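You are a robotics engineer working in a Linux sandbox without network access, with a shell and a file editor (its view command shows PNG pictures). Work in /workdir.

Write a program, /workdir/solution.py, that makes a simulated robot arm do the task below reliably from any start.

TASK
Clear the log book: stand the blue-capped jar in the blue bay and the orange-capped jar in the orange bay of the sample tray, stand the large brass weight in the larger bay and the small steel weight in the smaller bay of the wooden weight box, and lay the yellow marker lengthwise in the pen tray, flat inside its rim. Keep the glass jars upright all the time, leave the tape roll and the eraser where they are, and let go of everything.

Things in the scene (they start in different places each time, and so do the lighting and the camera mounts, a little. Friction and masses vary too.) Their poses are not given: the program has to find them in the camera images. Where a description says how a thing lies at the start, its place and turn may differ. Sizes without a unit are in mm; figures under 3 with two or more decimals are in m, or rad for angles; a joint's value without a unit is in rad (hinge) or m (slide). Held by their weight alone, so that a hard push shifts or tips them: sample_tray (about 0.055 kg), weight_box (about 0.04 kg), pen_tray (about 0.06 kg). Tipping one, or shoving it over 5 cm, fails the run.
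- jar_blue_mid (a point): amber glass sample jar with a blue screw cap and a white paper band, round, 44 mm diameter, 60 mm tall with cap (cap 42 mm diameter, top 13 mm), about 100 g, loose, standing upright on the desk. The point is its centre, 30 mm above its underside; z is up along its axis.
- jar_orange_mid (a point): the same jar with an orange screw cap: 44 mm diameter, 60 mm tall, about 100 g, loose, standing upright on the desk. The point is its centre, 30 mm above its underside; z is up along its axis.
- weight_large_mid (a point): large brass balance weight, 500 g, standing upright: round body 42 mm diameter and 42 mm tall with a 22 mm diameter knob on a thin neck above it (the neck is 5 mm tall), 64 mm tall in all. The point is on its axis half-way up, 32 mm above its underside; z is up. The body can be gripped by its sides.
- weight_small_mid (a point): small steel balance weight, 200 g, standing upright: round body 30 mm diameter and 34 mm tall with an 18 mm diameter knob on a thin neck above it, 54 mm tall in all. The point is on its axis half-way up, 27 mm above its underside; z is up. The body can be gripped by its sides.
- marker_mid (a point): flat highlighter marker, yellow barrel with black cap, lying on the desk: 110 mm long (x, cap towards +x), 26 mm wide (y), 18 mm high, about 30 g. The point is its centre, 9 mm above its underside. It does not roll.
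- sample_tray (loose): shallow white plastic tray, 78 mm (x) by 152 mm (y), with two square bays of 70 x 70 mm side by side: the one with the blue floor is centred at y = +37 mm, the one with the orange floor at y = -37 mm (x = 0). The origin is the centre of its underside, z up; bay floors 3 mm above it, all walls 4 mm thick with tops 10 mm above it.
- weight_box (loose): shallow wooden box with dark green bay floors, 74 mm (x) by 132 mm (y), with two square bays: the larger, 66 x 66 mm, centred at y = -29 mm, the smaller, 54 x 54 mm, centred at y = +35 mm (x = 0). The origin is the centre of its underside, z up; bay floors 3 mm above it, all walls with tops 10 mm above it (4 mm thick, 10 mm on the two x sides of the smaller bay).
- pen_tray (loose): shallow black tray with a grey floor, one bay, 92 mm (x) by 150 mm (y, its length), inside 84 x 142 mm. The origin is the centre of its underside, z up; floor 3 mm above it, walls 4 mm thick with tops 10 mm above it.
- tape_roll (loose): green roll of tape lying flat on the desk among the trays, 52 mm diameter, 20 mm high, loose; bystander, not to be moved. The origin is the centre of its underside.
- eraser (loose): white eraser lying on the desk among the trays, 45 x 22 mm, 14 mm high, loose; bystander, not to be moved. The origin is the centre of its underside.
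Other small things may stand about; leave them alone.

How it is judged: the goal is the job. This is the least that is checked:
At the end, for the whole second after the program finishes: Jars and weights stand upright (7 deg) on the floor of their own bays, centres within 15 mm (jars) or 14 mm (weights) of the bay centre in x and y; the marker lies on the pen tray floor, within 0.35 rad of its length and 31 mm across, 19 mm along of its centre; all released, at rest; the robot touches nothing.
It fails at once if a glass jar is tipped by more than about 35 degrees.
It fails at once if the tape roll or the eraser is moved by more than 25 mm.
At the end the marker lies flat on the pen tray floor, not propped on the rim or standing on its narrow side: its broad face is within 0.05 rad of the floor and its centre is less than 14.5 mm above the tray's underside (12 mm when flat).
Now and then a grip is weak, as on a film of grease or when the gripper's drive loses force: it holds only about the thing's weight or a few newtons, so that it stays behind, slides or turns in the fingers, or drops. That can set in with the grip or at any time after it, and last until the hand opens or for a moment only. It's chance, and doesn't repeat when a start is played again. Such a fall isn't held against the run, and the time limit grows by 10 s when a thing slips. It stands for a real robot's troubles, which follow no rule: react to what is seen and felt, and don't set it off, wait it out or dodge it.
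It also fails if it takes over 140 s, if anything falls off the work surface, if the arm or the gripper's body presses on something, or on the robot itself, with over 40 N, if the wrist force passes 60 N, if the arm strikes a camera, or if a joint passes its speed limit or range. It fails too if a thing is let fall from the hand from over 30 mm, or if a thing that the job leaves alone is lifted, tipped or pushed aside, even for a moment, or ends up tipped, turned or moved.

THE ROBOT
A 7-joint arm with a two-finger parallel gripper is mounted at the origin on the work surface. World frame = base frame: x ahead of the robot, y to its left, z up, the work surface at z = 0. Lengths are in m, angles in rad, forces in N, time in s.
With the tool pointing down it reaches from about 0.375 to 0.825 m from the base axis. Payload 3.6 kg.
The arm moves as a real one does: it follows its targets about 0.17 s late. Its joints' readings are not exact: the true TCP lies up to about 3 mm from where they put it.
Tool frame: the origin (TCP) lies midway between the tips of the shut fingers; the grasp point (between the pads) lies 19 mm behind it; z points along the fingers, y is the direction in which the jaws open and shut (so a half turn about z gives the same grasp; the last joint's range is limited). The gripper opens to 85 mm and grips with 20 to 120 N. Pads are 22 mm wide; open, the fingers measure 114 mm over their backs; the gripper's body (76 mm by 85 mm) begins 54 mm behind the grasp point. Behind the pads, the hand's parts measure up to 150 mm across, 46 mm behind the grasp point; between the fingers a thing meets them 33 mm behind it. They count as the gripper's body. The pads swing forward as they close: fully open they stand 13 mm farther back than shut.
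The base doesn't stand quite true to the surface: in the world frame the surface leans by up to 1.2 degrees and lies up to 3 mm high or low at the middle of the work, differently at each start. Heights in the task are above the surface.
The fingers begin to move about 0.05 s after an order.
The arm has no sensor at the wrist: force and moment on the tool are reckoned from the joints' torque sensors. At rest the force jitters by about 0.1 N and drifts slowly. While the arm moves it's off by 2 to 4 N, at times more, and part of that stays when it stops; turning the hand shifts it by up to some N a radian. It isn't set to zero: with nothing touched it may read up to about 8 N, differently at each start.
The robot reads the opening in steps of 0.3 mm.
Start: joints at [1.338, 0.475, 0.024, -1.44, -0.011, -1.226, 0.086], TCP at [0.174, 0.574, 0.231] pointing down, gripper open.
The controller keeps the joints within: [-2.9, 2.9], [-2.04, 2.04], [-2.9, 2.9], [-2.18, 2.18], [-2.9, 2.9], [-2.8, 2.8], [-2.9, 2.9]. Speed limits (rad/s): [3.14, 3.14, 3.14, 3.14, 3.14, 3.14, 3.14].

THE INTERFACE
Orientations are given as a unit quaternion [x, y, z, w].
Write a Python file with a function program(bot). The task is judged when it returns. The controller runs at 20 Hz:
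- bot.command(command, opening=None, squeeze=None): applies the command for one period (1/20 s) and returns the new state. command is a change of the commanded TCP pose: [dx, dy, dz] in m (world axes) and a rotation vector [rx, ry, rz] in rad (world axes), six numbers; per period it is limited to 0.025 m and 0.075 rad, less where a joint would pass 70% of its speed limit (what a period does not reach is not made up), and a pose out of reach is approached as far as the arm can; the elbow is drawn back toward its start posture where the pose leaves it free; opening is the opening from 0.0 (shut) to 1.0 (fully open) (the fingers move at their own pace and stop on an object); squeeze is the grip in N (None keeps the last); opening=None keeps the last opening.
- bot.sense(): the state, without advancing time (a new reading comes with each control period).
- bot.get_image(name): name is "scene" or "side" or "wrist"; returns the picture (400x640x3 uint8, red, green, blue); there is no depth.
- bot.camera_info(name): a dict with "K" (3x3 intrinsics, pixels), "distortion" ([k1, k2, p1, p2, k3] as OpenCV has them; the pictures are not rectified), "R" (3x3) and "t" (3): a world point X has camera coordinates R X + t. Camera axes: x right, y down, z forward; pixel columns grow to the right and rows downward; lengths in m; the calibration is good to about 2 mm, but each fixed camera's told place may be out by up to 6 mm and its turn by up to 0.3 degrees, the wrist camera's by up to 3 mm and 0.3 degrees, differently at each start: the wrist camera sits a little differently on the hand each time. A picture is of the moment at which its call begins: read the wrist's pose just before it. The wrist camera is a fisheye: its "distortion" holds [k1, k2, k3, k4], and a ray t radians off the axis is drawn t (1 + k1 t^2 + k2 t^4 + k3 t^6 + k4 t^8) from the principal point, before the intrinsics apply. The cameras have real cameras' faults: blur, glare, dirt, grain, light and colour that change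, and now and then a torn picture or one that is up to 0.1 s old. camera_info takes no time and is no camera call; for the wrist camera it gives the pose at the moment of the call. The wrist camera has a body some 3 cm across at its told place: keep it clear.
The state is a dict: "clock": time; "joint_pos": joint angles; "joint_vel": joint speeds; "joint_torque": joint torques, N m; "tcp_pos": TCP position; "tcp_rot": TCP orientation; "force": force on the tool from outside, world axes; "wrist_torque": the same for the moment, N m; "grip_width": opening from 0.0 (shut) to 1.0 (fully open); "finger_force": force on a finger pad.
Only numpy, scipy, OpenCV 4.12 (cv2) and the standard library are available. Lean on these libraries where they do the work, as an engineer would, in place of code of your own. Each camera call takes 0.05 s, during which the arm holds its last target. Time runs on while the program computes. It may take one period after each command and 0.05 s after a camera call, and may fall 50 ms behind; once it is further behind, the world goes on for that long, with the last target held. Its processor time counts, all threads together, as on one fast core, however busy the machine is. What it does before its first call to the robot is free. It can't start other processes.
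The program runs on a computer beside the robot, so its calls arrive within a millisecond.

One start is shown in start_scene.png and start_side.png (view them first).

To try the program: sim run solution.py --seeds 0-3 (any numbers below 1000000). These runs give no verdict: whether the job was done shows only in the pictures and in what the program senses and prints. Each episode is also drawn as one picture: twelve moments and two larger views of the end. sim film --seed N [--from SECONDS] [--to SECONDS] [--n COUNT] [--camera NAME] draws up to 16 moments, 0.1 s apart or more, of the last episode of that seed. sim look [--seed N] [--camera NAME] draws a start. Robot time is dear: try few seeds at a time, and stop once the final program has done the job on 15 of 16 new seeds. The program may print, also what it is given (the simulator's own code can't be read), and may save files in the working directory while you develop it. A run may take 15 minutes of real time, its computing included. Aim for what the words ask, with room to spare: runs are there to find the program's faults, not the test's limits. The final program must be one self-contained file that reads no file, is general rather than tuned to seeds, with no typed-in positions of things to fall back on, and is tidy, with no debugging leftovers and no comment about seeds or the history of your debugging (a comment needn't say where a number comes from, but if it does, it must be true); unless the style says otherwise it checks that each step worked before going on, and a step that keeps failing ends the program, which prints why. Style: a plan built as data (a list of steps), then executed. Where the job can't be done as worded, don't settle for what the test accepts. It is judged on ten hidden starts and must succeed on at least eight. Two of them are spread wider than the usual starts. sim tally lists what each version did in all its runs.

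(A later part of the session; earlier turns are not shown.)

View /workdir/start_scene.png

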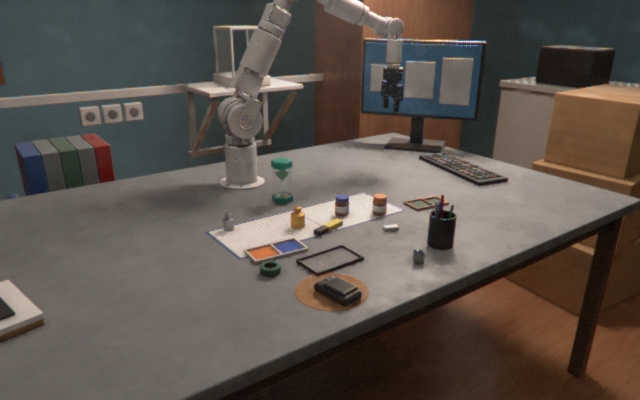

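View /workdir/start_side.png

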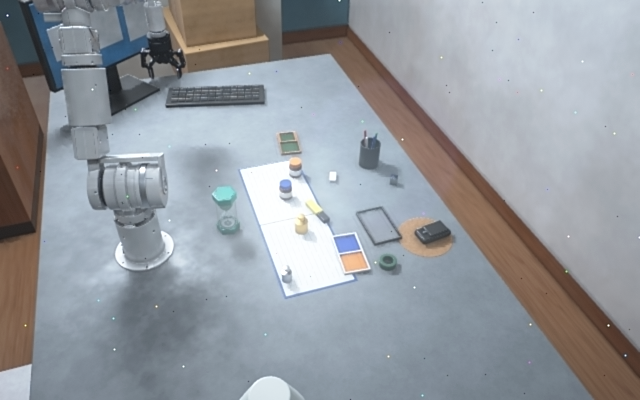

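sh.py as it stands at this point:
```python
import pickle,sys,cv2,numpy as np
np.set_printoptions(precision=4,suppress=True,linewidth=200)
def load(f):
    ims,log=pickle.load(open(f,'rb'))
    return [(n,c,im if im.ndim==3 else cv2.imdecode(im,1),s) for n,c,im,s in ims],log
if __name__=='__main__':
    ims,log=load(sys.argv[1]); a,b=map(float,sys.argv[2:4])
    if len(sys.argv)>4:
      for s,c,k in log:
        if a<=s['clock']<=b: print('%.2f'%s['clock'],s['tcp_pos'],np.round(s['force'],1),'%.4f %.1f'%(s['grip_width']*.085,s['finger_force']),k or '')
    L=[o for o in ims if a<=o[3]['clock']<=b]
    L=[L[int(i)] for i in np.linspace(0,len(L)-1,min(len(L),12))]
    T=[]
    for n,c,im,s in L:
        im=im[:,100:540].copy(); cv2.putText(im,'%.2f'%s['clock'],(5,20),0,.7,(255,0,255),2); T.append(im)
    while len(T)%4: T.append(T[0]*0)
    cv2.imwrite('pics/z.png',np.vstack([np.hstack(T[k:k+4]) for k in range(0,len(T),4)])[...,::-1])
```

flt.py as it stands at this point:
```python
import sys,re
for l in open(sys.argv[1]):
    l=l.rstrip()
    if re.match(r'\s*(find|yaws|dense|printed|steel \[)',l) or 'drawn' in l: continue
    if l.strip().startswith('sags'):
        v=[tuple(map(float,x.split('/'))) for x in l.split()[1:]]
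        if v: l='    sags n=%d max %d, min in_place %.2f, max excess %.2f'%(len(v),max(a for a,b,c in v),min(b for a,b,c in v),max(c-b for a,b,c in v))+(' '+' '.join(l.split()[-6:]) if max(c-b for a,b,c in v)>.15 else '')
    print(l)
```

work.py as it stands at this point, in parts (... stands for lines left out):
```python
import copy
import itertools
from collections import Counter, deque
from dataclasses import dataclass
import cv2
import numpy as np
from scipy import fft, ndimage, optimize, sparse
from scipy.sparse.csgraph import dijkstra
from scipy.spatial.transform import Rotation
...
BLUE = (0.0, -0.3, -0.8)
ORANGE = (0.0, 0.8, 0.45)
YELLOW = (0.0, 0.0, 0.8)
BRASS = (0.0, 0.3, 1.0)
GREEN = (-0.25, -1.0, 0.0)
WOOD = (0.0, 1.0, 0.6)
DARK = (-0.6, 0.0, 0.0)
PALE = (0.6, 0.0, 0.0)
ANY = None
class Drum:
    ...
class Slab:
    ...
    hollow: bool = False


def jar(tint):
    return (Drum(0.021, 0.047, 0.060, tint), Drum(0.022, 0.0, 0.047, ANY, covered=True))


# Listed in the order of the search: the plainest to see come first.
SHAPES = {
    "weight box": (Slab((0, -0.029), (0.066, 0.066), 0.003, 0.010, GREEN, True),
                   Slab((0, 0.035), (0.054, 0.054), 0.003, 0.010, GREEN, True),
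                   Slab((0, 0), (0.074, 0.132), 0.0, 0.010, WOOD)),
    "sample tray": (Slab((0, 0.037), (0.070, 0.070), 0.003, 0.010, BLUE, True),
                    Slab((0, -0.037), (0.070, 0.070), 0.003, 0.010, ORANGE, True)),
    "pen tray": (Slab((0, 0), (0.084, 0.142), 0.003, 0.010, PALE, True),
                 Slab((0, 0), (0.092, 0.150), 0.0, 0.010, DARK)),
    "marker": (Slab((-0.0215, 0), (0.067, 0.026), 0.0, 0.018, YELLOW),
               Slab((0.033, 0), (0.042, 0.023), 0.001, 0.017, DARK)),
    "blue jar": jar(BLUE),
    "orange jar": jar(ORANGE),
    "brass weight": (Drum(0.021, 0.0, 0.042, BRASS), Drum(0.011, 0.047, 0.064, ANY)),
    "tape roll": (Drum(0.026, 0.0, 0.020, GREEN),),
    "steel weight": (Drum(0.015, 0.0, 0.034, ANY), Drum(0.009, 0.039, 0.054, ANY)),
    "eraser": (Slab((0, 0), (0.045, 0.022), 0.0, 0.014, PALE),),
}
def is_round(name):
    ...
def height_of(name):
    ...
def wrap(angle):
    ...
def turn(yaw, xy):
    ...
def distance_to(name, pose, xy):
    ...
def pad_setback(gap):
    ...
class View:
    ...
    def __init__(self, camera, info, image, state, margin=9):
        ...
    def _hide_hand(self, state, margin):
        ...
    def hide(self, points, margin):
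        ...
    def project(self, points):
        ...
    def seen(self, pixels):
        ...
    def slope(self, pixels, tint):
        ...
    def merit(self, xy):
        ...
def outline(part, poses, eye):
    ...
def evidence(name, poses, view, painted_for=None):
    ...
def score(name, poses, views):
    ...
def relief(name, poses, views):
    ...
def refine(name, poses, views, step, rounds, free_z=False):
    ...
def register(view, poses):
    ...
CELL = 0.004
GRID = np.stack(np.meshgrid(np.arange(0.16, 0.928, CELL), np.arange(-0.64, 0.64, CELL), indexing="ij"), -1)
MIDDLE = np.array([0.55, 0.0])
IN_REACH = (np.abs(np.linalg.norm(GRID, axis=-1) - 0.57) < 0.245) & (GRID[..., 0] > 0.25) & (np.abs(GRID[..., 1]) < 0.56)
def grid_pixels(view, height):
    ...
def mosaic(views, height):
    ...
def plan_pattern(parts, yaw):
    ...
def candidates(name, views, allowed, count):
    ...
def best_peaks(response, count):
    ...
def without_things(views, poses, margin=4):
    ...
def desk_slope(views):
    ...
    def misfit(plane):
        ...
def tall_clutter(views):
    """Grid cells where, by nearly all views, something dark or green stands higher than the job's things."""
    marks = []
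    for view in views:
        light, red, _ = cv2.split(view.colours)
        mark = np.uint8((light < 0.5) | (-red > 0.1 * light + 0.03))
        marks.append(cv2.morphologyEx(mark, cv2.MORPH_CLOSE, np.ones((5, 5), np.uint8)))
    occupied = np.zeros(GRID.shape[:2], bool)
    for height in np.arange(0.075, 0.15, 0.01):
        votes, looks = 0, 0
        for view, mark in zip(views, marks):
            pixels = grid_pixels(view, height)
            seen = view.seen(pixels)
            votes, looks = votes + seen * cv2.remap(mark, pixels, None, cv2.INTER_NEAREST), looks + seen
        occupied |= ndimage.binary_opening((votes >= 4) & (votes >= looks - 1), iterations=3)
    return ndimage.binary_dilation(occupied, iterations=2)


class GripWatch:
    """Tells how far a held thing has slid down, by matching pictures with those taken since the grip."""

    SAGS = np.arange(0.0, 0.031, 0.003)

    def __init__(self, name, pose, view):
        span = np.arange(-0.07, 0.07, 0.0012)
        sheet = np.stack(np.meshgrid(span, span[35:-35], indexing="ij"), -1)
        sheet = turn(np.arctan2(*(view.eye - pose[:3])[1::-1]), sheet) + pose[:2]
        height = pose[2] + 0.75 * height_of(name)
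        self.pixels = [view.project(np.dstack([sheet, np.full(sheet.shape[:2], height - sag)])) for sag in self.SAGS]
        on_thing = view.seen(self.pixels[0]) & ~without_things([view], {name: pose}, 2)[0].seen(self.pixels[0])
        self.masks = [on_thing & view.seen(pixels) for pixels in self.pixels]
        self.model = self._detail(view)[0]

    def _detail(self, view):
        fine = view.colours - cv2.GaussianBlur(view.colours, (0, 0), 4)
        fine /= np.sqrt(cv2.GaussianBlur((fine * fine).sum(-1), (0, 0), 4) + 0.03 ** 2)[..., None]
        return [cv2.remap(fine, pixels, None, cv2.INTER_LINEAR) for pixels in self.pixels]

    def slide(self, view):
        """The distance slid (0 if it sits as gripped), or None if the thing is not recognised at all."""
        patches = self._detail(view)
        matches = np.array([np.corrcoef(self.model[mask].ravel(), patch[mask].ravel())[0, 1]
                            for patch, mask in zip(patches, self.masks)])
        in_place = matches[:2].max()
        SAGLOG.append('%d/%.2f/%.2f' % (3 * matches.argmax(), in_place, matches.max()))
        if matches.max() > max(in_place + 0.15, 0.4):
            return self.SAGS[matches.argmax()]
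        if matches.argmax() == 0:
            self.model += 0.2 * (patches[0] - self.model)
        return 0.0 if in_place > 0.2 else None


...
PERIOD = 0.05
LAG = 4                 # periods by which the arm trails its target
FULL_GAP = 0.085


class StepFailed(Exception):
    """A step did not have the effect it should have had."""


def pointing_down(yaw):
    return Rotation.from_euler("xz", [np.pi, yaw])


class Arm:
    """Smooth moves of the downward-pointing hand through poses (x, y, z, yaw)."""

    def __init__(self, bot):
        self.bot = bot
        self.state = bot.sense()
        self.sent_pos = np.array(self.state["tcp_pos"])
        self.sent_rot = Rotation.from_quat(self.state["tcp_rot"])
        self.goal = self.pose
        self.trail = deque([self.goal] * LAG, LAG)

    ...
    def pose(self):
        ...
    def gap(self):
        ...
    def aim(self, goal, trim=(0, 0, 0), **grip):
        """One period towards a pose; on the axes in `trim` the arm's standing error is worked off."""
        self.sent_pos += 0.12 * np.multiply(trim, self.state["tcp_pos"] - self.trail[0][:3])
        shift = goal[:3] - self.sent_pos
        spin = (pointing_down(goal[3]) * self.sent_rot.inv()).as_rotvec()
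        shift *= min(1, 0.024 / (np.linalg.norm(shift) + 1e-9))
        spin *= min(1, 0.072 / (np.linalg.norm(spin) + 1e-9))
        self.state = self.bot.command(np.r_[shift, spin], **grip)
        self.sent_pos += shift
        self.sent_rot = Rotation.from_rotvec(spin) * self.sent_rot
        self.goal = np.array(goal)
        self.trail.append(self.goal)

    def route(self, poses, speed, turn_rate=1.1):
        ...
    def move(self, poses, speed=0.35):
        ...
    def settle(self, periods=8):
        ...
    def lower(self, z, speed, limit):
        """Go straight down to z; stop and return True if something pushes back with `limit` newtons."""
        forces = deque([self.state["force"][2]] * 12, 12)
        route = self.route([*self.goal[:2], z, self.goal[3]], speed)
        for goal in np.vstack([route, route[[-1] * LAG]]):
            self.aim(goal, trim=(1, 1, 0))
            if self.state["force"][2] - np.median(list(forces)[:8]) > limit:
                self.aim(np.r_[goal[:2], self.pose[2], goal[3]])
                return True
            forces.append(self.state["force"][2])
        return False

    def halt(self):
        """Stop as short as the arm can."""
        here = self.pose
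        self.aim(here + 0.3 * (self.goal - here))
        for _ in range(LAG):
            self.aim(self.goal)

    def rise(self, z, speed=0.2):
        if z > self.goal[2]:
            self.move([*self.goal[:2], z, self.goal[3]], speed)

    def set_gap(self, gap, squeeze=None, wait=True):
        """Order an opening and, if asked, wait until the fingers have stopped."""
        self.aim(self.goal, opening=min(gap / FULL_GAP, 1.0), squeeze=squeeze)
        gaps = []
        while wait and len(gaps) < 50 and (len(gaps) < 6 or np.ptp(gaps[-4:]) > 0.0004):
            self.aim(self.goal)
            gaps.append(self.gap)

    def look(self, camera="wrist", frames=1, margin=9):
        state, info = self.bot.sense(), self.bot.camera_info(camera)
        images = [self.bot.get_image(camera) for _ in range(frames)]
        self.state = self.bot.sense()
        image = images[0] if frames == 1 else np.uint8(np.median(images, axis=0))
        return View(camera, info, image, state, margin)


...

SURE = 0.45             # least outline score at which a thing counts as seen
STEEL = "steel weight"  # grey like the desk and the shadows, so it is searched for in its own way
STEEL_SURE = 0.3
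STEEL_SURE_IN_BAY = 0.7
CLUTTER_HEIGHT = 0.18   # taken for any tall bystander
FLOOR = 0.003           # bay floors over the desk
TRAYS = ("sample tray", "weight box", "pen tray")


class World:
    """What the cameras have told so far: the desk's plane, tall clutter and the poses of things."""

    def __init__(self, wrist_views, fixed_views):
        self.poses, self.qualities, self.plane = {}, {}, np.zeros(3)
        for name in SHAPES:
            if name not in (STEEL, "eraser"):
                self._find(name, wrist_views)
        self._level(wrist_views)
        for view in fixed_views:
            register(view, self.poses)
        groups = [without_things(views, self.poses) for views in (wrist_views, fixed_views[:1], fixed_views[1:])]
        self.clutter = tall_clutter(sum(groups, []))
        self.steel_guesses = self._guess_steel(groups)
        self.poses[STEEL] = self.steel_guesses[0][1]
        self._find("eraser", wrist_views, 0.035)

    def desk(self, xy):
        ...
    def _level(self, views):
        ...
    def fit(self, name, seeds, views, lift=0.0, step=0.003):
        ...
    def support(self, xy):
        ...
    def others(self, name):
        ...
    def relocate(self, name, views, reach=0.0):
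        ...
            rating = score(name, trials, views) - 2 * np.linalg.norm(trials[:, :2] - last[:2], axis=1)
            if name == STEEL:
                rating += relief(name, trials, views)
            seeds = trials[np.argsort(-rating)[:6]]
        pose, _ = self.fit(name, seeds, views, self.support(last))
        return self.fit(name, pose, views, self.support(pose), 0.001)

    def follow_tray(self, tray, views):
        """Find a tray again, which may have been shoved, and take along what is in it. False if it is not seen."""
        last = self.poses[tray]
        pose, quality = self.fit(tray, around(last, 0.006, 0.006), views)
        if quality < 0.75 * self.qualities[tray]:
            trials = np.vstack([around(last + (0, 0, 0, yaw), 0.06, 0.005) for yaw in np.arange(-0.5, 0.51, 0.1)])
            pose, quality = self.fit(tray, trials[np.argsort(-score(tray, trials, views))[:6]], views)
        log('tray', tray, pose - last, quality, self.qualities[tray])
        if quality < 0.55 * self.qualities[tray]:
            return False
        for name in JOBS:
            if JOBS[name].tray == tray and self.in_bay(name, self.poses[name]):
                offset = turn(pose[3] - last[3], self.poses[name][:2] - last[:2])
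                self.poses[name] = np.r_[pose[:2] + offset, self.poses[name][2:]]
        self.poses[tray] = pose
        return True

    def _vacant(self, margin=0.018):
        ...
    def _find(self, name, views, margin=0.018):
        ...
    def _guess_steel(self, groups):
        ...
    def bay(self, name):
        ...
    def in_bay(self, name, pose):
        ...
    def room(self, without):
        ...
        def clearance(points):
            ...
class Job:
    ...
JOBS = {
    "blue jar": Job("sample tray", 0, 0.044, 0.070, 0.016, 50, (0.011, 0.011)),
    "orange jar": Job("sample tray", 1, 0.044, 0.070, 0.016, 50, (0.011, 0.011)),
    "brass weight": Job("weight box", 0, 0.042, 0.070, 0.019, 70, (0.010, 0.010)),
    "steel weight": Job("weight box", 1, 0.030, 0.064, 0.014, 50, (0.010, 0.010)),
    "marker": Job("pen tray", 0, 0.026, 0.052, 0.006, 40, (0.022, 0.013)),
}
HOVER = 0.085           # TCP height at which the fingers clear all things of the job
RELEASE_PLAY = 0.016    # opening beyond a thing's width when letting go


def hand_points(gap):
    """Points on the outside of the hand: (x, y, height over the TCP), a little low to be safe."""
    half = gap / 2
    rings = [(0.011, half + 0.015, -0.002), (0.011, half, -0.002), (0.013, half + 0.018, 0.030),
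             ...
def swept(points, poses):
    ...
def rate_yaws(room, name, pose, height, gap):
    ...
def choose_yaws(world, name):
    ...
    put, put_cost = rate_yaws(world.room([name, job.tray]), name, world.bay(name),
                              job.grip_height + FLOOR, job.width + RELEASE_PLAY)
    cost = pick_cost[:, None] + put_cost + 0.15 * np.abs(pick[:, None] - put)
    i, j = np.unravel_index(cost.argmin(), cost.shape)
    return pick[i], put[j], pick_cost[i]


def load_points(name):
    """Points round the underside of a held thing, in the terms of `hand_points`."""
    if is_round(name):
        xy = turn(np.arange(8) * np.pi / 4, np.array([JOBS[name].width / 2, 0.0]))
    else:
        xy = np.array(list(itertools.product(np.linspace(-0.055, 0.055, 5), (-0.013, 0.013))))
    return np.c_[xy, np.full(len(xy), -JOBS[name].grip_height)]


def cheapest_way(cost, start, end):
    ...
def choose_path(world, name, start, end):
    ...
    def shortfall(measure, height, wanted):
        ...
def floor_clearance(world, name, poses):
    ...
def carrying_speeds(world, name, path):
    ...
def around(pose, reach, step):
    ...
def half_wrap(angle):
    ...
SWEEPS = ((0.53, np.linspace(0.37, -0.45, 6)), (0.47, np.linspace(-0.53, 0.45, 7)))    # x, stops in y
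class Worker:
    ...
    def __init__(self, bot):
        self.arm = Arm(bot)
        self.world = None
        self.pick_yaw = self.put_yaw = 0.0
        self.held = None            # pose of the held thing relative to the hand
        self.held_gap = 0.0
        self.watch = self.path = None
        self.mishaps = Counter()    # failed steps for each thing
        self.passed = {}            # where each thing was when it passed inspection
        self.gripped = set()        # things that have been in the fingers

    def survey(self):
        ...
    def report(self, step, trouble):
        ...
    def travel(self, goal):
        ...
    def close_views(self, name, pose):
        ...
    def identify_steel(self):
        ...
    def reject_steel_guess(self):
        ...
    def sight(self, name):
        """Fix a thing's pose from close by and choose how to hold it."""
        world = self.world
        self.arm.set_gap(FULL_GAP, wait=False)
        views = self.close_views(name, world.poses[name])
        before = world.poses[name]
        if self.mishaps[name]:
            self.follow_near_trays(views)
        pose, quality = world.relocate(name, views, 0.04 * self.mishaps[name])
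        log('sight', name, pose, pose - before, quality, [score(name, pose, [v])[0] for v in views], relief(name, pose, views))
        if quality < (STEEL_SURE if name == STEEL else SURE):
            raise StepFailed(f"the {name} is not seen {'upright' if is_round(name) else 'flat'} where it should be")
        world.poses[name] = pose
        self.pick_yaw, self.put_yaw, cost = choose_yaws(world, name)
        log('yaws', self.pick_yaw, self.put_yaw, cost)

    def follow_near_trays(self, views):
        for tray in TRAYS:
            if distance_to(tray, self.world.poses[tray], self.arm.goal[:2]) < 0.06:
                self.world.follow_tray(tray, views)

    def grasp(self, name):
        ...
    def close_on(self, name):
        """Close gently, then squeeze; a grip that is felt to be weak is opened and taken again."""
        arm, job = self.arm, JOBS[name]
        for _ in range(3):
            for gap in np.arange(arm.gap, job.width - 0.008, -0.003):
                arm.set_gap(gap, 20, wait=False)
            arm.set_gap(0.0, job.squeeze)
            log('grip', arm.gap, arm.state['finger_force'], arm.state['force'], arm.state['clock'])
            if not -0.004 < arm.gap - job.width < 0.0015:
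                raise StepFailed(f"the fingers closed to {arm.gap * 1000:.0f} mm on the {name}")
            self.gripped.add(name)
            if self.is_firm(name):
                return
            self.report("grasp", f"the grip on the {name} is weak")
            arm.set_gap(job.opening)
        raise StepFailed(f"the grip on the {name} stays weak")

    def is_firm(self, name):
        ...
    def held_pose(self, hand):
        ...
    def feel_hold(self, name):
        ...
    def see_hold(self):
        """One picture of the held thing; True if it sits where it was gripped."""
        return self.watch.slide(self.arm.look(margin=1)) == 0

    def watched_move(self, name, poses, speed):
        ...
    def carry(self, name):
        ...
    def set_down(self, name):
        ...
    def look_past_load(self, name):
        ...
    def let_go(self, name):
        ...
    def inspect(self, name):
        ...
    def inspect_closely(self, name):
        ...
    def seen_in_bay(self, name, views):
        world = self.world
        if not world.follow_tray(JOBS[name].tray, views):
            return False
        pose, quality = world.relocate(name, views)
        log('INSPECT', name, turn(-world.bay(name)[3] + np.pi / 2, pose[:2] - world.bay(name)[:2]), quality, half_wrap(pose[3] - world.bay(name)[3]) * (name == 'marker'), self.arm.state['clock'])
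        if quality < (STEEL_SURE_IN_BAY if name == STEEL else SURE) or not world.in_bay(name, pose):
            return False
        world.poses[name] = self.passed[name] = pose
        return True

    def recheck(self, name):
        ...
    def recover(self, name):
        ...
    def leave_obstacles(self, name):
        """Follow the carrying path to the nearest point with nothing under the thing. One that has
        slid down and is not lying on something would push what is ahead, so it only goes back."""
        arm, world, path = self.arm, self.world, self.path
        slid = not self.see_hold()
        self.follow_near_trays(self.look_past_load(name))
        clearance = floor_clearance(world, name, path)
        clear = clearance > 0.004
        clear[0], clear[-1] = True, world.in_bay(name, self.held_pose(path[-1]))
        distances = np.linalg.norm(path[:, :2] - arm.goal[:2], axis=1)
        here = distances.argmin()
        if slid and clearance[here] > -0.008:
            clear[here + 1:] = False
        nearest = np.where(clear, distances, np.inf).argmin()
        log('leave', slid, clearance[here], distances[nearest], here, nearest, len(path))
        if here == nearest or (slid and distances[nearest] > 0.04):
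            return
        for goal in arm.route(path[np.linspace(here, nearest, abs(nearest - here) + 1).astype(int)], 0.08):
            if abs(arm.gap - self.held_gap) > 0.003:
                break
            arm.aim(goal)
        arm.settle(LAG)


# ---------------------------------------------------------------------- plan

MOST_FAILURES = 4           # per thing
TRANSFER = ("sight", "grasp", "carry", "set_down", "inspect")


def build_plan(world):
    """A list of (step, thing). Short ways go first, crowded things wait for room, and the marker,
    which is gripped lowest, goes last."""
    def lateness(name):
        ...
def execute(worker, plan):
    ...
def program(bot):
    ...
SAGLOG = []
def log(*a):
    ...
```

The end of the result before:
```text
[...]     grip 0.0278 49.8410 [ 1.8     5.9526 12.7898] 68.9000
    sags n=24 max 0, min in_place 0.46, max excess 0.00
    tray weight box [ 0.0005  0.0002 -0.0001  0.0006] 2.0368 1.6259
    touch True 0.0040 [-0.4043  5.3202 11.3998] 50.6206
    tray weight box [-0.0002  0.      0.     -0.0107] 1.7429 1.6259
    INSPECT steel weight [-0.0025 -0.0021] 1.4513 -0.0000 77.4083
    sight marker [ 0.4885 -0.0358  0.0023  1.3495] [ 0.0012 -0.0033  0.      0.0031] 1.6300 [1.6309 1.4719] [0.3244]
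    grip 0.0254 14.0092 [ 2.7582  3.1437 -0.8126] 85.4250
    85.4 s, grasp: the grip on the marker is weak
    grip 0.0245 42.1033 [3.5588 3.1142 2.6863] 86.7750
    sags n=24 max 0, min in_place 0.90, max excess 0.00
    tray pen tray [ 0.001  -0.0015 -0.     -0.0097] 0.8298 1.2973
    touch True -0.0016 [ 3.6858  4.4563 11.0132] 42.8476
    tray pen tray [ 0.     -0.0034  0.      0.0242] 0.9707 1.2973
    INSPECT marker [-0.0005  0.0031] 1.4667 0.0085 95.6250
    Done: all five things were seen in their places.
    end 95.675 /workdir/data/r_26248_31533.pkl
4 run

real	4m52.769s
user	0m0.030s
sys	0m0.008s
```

```bash
cd /workdir; cp $(grep "seed 11 drawn" o.txt | awk '{print $NF}') pics/last.png; python3 sh.py data/r_26293_31530.pkl 111 118
```

View /workdir/pics/last.png

View /workdir/pics/z.png

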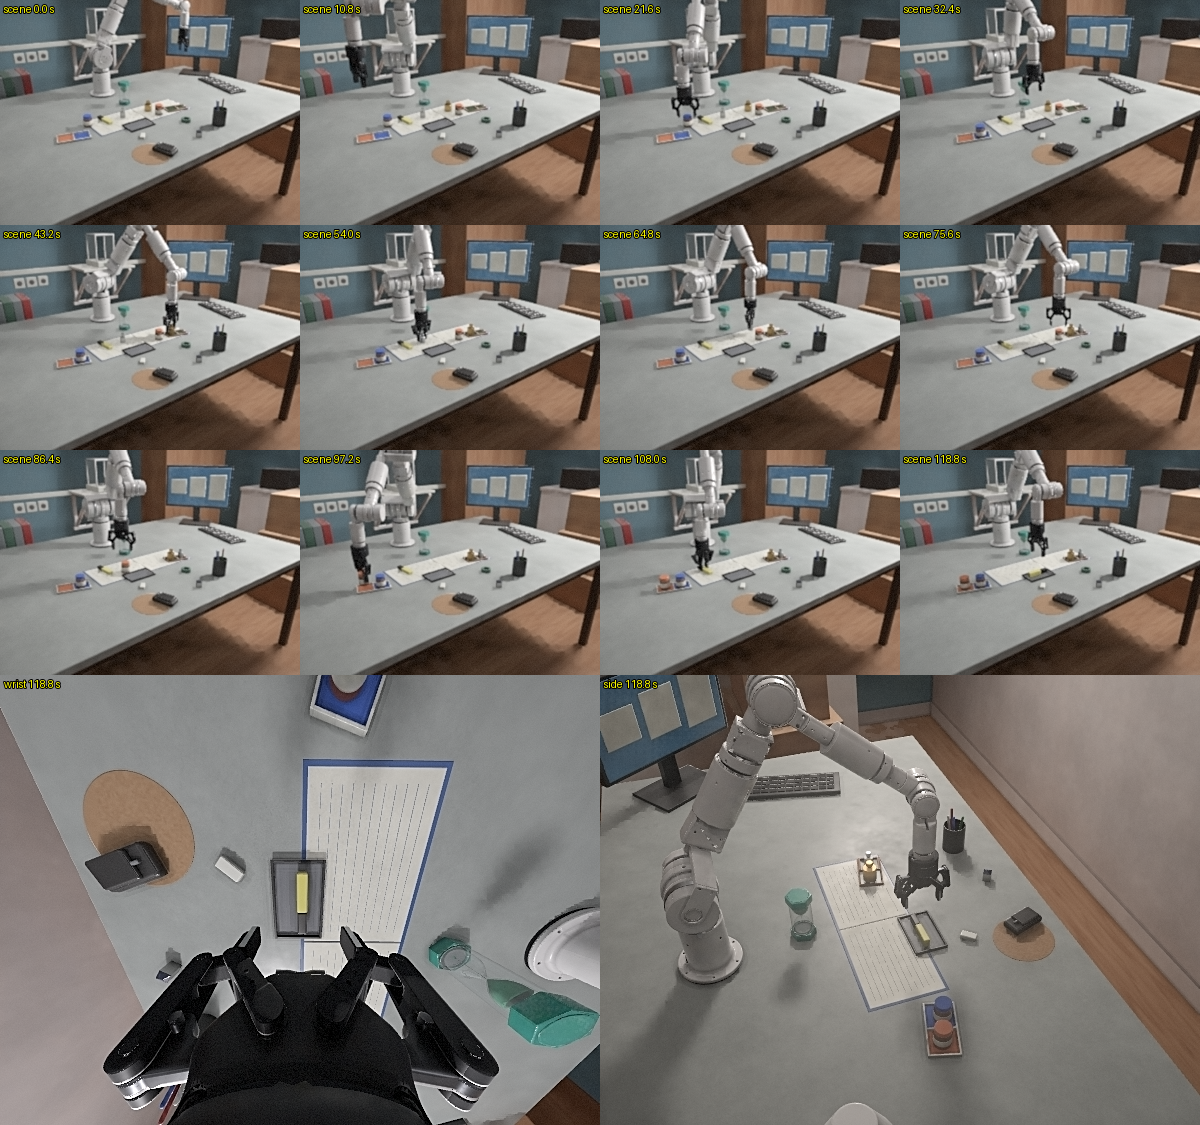

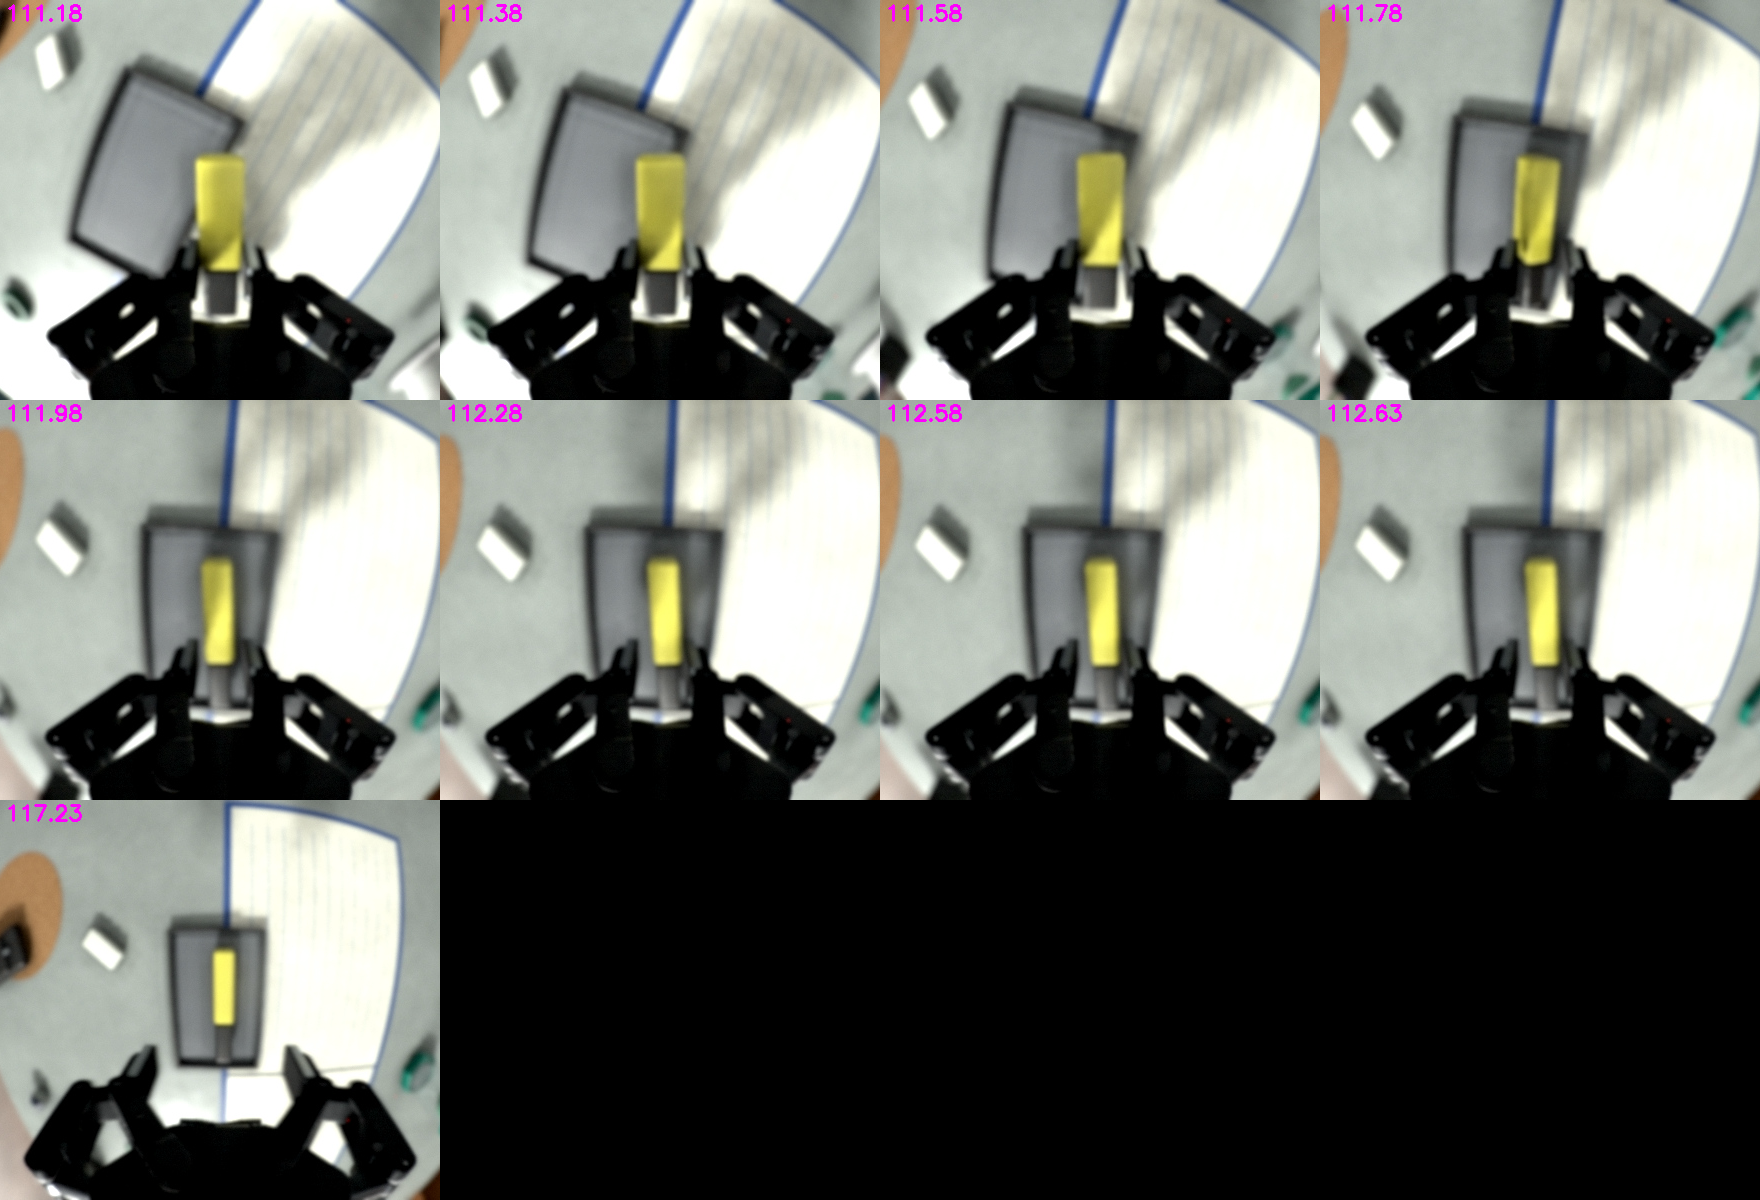

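```bash
cd /workdir; cat > e3.py <<'E'
exec(open('ed.py').read())
rep("# Listed in the order of the search: the plainest to see come first.\n","")
rep('''    "blue jar": jar(BLUE),''','''    "marker on edge": (Slab((-0.0215, 0), (0.067, 0.018), 0.0, 0.026, YELLOW),
                       Slab((0.033, 0), (0.042, 0.016), 0.0015, 0.0245, DARK)),
    "blue jar": jar(BLUE),''')
rep('''        for name in SHAPES:
            if name not in (STEEL, "eraser"):
                self._find(name, wrist_views)''','''        for name in (*TRAYS, "marker", "blue jar", "orange jar", "brass weight", "tape roll"):
            self._find(name, wrist_views)''')
rep('TRAYS = ("sample tray", "weight box", "pen tray")','TRAYS = ("weight box", "sample tray", "pen tray")')
rep('''    def follow_tray''','''    def on_edge(self, name, pose, quality, views):
        """The marker's pose if the views fit it better standing on its narrow side than lying flat."""
        if name != "marker":
            return None
        edge_pose, edge_quality = self.fit("marker on edge", around(pose, 0.004, 0.004), views, self.support(pose))
        log('edge', quality, edge_quality)
        return edge_pose if edge_quality > quality else None

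    def follow_tray''')
rep("quality < 0.55 * self.qualities","quality < 0.45 * self.qualities")
rep('''        world.poses[name] = self.passed[name] = pose''','''        if world.on_edge(name, pose, quality, views) is not None:
            raise StepFailed("the marker stands on its narrow side")
        world.poses[name] = self.passed[name] = pose''')
rep('''        world.poses[name] = pose
        self.pick_yaw''','''        self.edge_pose = world.on_edge(name, pose, quality, views) if self.mishaps[name] else None
        world.poses[name] = pose
        self.pick_yaw''')
rep("        self.watch = self.path = None\n","        self.watch = self.path = None\n        self.edge_pose = None       # of the marker, while it stands on its narrow side\n")
rep('''    def follow_near_trays''','''    def lay_flat(self, name):
        """If the marker has fallen onto its narrow side: pinch its top, lean it past its balance and let it fall flat."""
        arm, pose = self.arm, self.edge_pose
        if pose is None:
            return
        self.report("lay_flat", "the marker stands on its narrow side")
        yaw = pose[3] - half_wrap(pose[3] - self.pick_yaw) * 0 + wrap(self.pick_yaw - pose[3]) - half_wrap(self.pick_yaw - pose[3])
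        yaw = self.pick_yaw + half_wrap(pose[3] - self.pick_yaw)
        pinch = np.r_[pose[:2], pose[2] + 0.016, yaw]
        lean = choose_lean(self.world, pinch)
        arm.set_gap(0.045, wait=False)
        arm.move(pinch + (0, 0, 0.03, 0), 0.15)
        arm.settle(6)
        blocked = arm.lower(pinch[2], 0.05, 8.0)
        if not blocked:
            arm.close(0.018, JOBS[name].squeeze)
        log('pinch', arm.gap, lean)
        if blocked or abs(arm.gap - 0.017) > 0.003:
            raise StepFailed("the marker's narrow side could not be pinched")
        arm.rise(pinch[2] + 0.012, 0.08)
        arm.lean_to(lean)
        log('lean touch', arm.lower(pinch[2] - 0.004, 0.015, 4.0), arm.pose[2] - pinch[2])
        arm.set_gap(0.024)
        arm.move(arm.goal - np.r_[pointing_down(yaw, lean).apply([0, 0, 0.035]), 0], 0.06)
        arm.rise(pose[2] + HOVER + 0.02)
        arm.lean_to(0.0)
        self.sight(name)
        if self.edge_pose is not None:
            raise StepFailed("the marker did not fall flat")

    def follow_near_trays''')
rep('''        yaw = pose[3] - half_wrap(pose[3] - self.pick_yaw) * 0 + wrap(self.pick_yaw - pose[3]) - half_wrap(self.pick_yaw - pose[3])\n''','')
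rep('''def pointing_down(yaw):
    return Rotation.from_euler("xz", [np.pi, yaw])''','''def pointing_down(yaw, lean=0.0):
    return Rotation.from_euler("xz", [np.pi + lean, yaw])''')
rep("pointing_down(goal[3])","pointing_down(goal[3], self.lean)")
rep("        self.goal = self.pose\n","        self.goal = self.pose\n        self.lean = 0.0         # of the hand, sideways about its x axis\n")
rep('''    def set_gap(''','''    def lean_to(self, lean):
        for self.lean in self.lean + (lean - self.lean) * (1 - np.cos(np.linspace(0, np.pi, 24))) / 2:
            self.aim(self.goal)
        self.settle(LAG)

    def set_gap(''')
rep('''    def look(self''','''    def close(self, width, squeeze):
        """Close gently on a thing of a known width, then squeeze."""
        for gap in np.arange(self.gap, width - 0.008, -0.003):
            self.set_gap(gap, 20, wait=False)
        self.set_gap(0.0, squeeze)

    def look(self''')
rep('''            for gap in np.arange(arm.gap, job.width - 0.008, -0.003):
                arm.set_gap(gap, 20, wait=False)
            arm.set_gap(0.0, job.squeeze)
''','''            arm.close(job.width, job.squeeze)
''')
rep('"""Close gently, then squeeze; a grip that is felt to be weak is opened and taken again."""','"""Take hold; a grip that is felt to be weak is opened and taken again."""')
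rep("def load_points",'''def choose_lean(world, pinch):
    """The side to which the hand has more room to lean over the marker."""
    room = world.room(["marker", "pen tray"])
    place = np.array([pinch - (0, 0, world.desk(pinch), 0)])
    clearances = {lean: room(swept(Rotation.from_euler("x", lean).apply(hand_points(0.024)), place)).min()
                  for lean in (LEAN, -LEAN)}
    lean = max(clearances, key=clearances.get)
    if clearances[lean] < 0.008:
        raise StepFailed("there is no room to lay the marker over")
    return lean


def load_points''')
rep("RELEASE_PLAY = 0.016 ","LEAN = 0.8              # well past the 0.61 rad at which the marker tips from its narrow side\nRELEASE_PLAY = 0.016 ")
rep('TRANSFER = ("sight", "grasp"','TRANSFER = ("sight", "lay_flat", "grasp"')
# grip watch: abrupt loss of likeness
rep('''            return self.SAGS[matches.argmax()]
        if matches.argmax() == 0:
            self.model += 0.2 * (patches[0] - self.model)
        return 0.0 if in_place > 0.2 else None''','''            return False
        if in_place < max(0.2, self.likeness - 0.4):
            return False
        if matches.argmax() == 0:
            self.model += 0.2 * (patches[0] - self.model)
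        self.likeness = in_place
        return True''')
rep('''        if matches.max() > max(in_place + 0.15, 0.4):
            return False
        if in_place <''','''        if matches.max() > in_place + 0.15 or in_place <''')
rep('''    def slide(self, view):
        """The distance slid (0 if it sits as gripped), or None if the thing is not recognised at all."""''','''    def in_place(self, view):
        """False if the picture fits better with the thing slid down, or has suddenly lost its likeness."""''')
rep('"""Tells how far a held thing has slid down, by matching pictures with those taken since the grip."""','"""Tells whether a held thing still sits as gripped, by matching pictures with those taken before."""')
rep("        self.model = self._detail(view)[0]\n","        self.model, self.likeness = self._detail(view)[0], 1.0\n")
i=s.index("    def in_place(self"); j=s.index("# -------",i)
s=s[:i+20]+s[i+20:j].replace("in_place","likeness")+s[j:]
rep("self.watch.slide(self.arm.look(margin=1)) == 0","self.watch.in_place(self.arm.look(margin=1))")
rep("        slid = not self.see_hold()\n","        slid = not (self.see_hold() and self.see_hold())\n")
open('work.py','w').write(s)
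E
python3 e3.py; python3 - <<'E'
from work import *
from sh import load
import glob
for f in sorted(glob.glob('data/r_2[56]*')):
    ims,lg=load(f)
    if len(ims)<60: continue
    L=[o for o in ims if o[3]['grip_width']>.9]; o=L[-1]; v=[View(*o)]; s=o[3]
    x=Rotation.from_quat(s['tcp_rot']).apply([1,0,0]); y=np.arctan2(x[1],x[0]); z=s['tcp_pos'][2]-.105+.003
    r=[refine(n,np.vstack([around(np.r_[s['tcp_pos'][:2],z,y+k],.008,.008) for k in (0,np.pi)]),v,.003,6)[1].max() for n in ('marker','marker on edge')]
    log(f,r)
E
cat > edge.txt <<'E'


def program(bot):
    w = Worker(bot); w.survey(); a = w.arm; n = 'marker'
    for s in ('sight', 'grasp', 'carry'): getattr(w, s)(n)
    z = w.world.desk(a.goal)
    a.rise(z + 0.034); a.lean_to(1.15); print('drop', a.lower(z + 0.024, 0.015, 4.0))
    a.set_gap(0.033); a.move(a.goal - np.r_[pointing_down(a.goal[3], 1.15).apply([0, 0, 0.035]), 0], 0.06)
    a.rise(z + 0.11); a.lean_to(0); w.held = None; w.world.poses[n] = w.world.bay(n) + (0,0,0,0)
    w.world.poses[n][3] = w.put_yaw + (np.pi if abs(wrap(w.pick_yaw - w.first[3])) > 2 else 0)
    w.mishaps[n] = 1
    execute(w, [(s, n) for s in TRANSFER]); print('Done')
_g = Worker.grasp
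def g(self, n):
    self.first = self.world.poses[n].copy(); _g(self, n)
Worker.grasp = g
E
cat work.py edge.txt rec.txt > dev.py; sim run dev.py --seeds 3,11 > o.txt; python3 flt.py o.txt | grep -v -E "^    (lift|held)"
```

```text
data/r_25138_15427.pkl [1.4131 1.0438]
data/r_25152_15423.pkl [1.3549 0.9094]
data/r_25177_15424.pkl [1.4487 0.9958]
data/r_25212_15428.pkl [1.4173 0.9491]
data/r_25341_11701.pkl [1.0805 0.8067]
data/r_25399_13488.pkl [0.3591 0.3058]
data/r_25846_2430.pkl [1.5942 1.1604]
data/r_25882_2432.pkl [0.7445 0.7015]
data/r_25920_2433.pkl [1.3232 0.9928]
data/r_26248_31533.pkl [1.4419 1.0018]
data/r_26289_31529.pkl [1.3298 0.8678]
data/r_26293_31530.pkl [1.278  0.9553]
data/r_26298_31528.pkl [0.7887 0.545 ]
seed 3: ran (44.52 s, 2.87 s of it while the program computed)
  peaks (forces smoothed over 0.04 s; joint_speed as a share of its limit): {'wrist_N': 30.58, 'joint_speed': 0.8}
    plane [-0.0018  0.0169  0.0037]
    guess [ 0.5464 -0.0252 -0.0019  0.    ] 0.5302 1.0750 1.0735
    sight marker [ 0.4705 -0.2248 -0.004   0.6751] [0.0021 0.001  0.     0.    ] 1.4664 [1.3221 1.4086] [0.1797]
    grip 0.0245 41.4509 [ 1.4693 -0.8495  5.3571] 20.7417
    sags n=23 max 3, min in_place 0.74, max excess 0.00
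    drop True
    tray pen tray [-0.0225 -0.0041 -0.0004  0.001 ] 1.2938 0.9086
    sight marker [ 0.5198 -0.4253 -0.0009 -1.5525] [-0.0107 -0.0037 -0.0002  0.0012] 1.5157 [1.284 1.517] [0.2551]
    edge 1.5157 1.0421
    grip 0.0248 45.0287 [ 5.7241 -0.5695 24.488 ] 37.8167
    sags n=7 max 0, min in_place 0.74, max excess 0.00
    tray pen tray [-0.0122  0.0017 -0.0001 -0.0182] 1.0803 0.9086
    touch True 0.0000 [ 0.7959 -0.8067 12.9418] 40.7862
    tray pen tray [-0.001  -0.0008 -0.0002  0.0244] 1.3187 0.9086
    INSPECT marker [ 0.0014 -0.0008] 1.5410 -0.0223 43.1167
    edge 1.5410 1.0231
    Done
    end 43.1167 /workdir/data/r_26498_4220.pkl
seed 11: ran (29.16 s, 3.61 s of it while the program computed)
  peaks (forces smoothed over 0.04 s; joint_speed as a share of its limit): {'wrist_N': 10.29, 'joint_speed': 0.67}
    plane [-0.0058  0.0019 -0.0097]
    guess [ 0.4242 -0.1006 -0.0051  0.    ] 0.6734 0.8010 0.6747
    sight marker [ 0.4057 -0.204  -0.0041  3.284 ] [-0.0015  0.0022 -0.     -0.0023] 1.4457 [1.2902 1.4034] [0.3189]
    grip 0.0248 42.1468 [-3.9     2.9283  9.3196] 21.6583
    sags n=19 max 3, min in_place 0.66, max excess 0.00
    Traceback (most recent call last):
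      File "/workdir/dev.py", line 1246, in program
        try: _program(r)
             ~~~~~~~~^^^
      File "/workdir/dev.py", line 1222, in program
        a.rise(z + 0.034); a.lean_to(1.15); print('drop', a.lower(z + 0.024, 0.015, 4.0))
                           ~~~~~~~~~^^^^^^
      File "/workdir/dev.py", line 511, in lean_to
        self.settle(LAG)
        ~~~~~~~~~~~^^^^^
      File "/workdir/dev.py", line 483, in settle
        raise StepFailed(f"the hand cannot reach {np.round(self.goal[:3], 3)}")
    program.StepFailed: the hand cannot reach [ 0.563 -0.093  0.029]

    end 27.8583 /workdir/data/r_26469_4221.pkl
2 run
```

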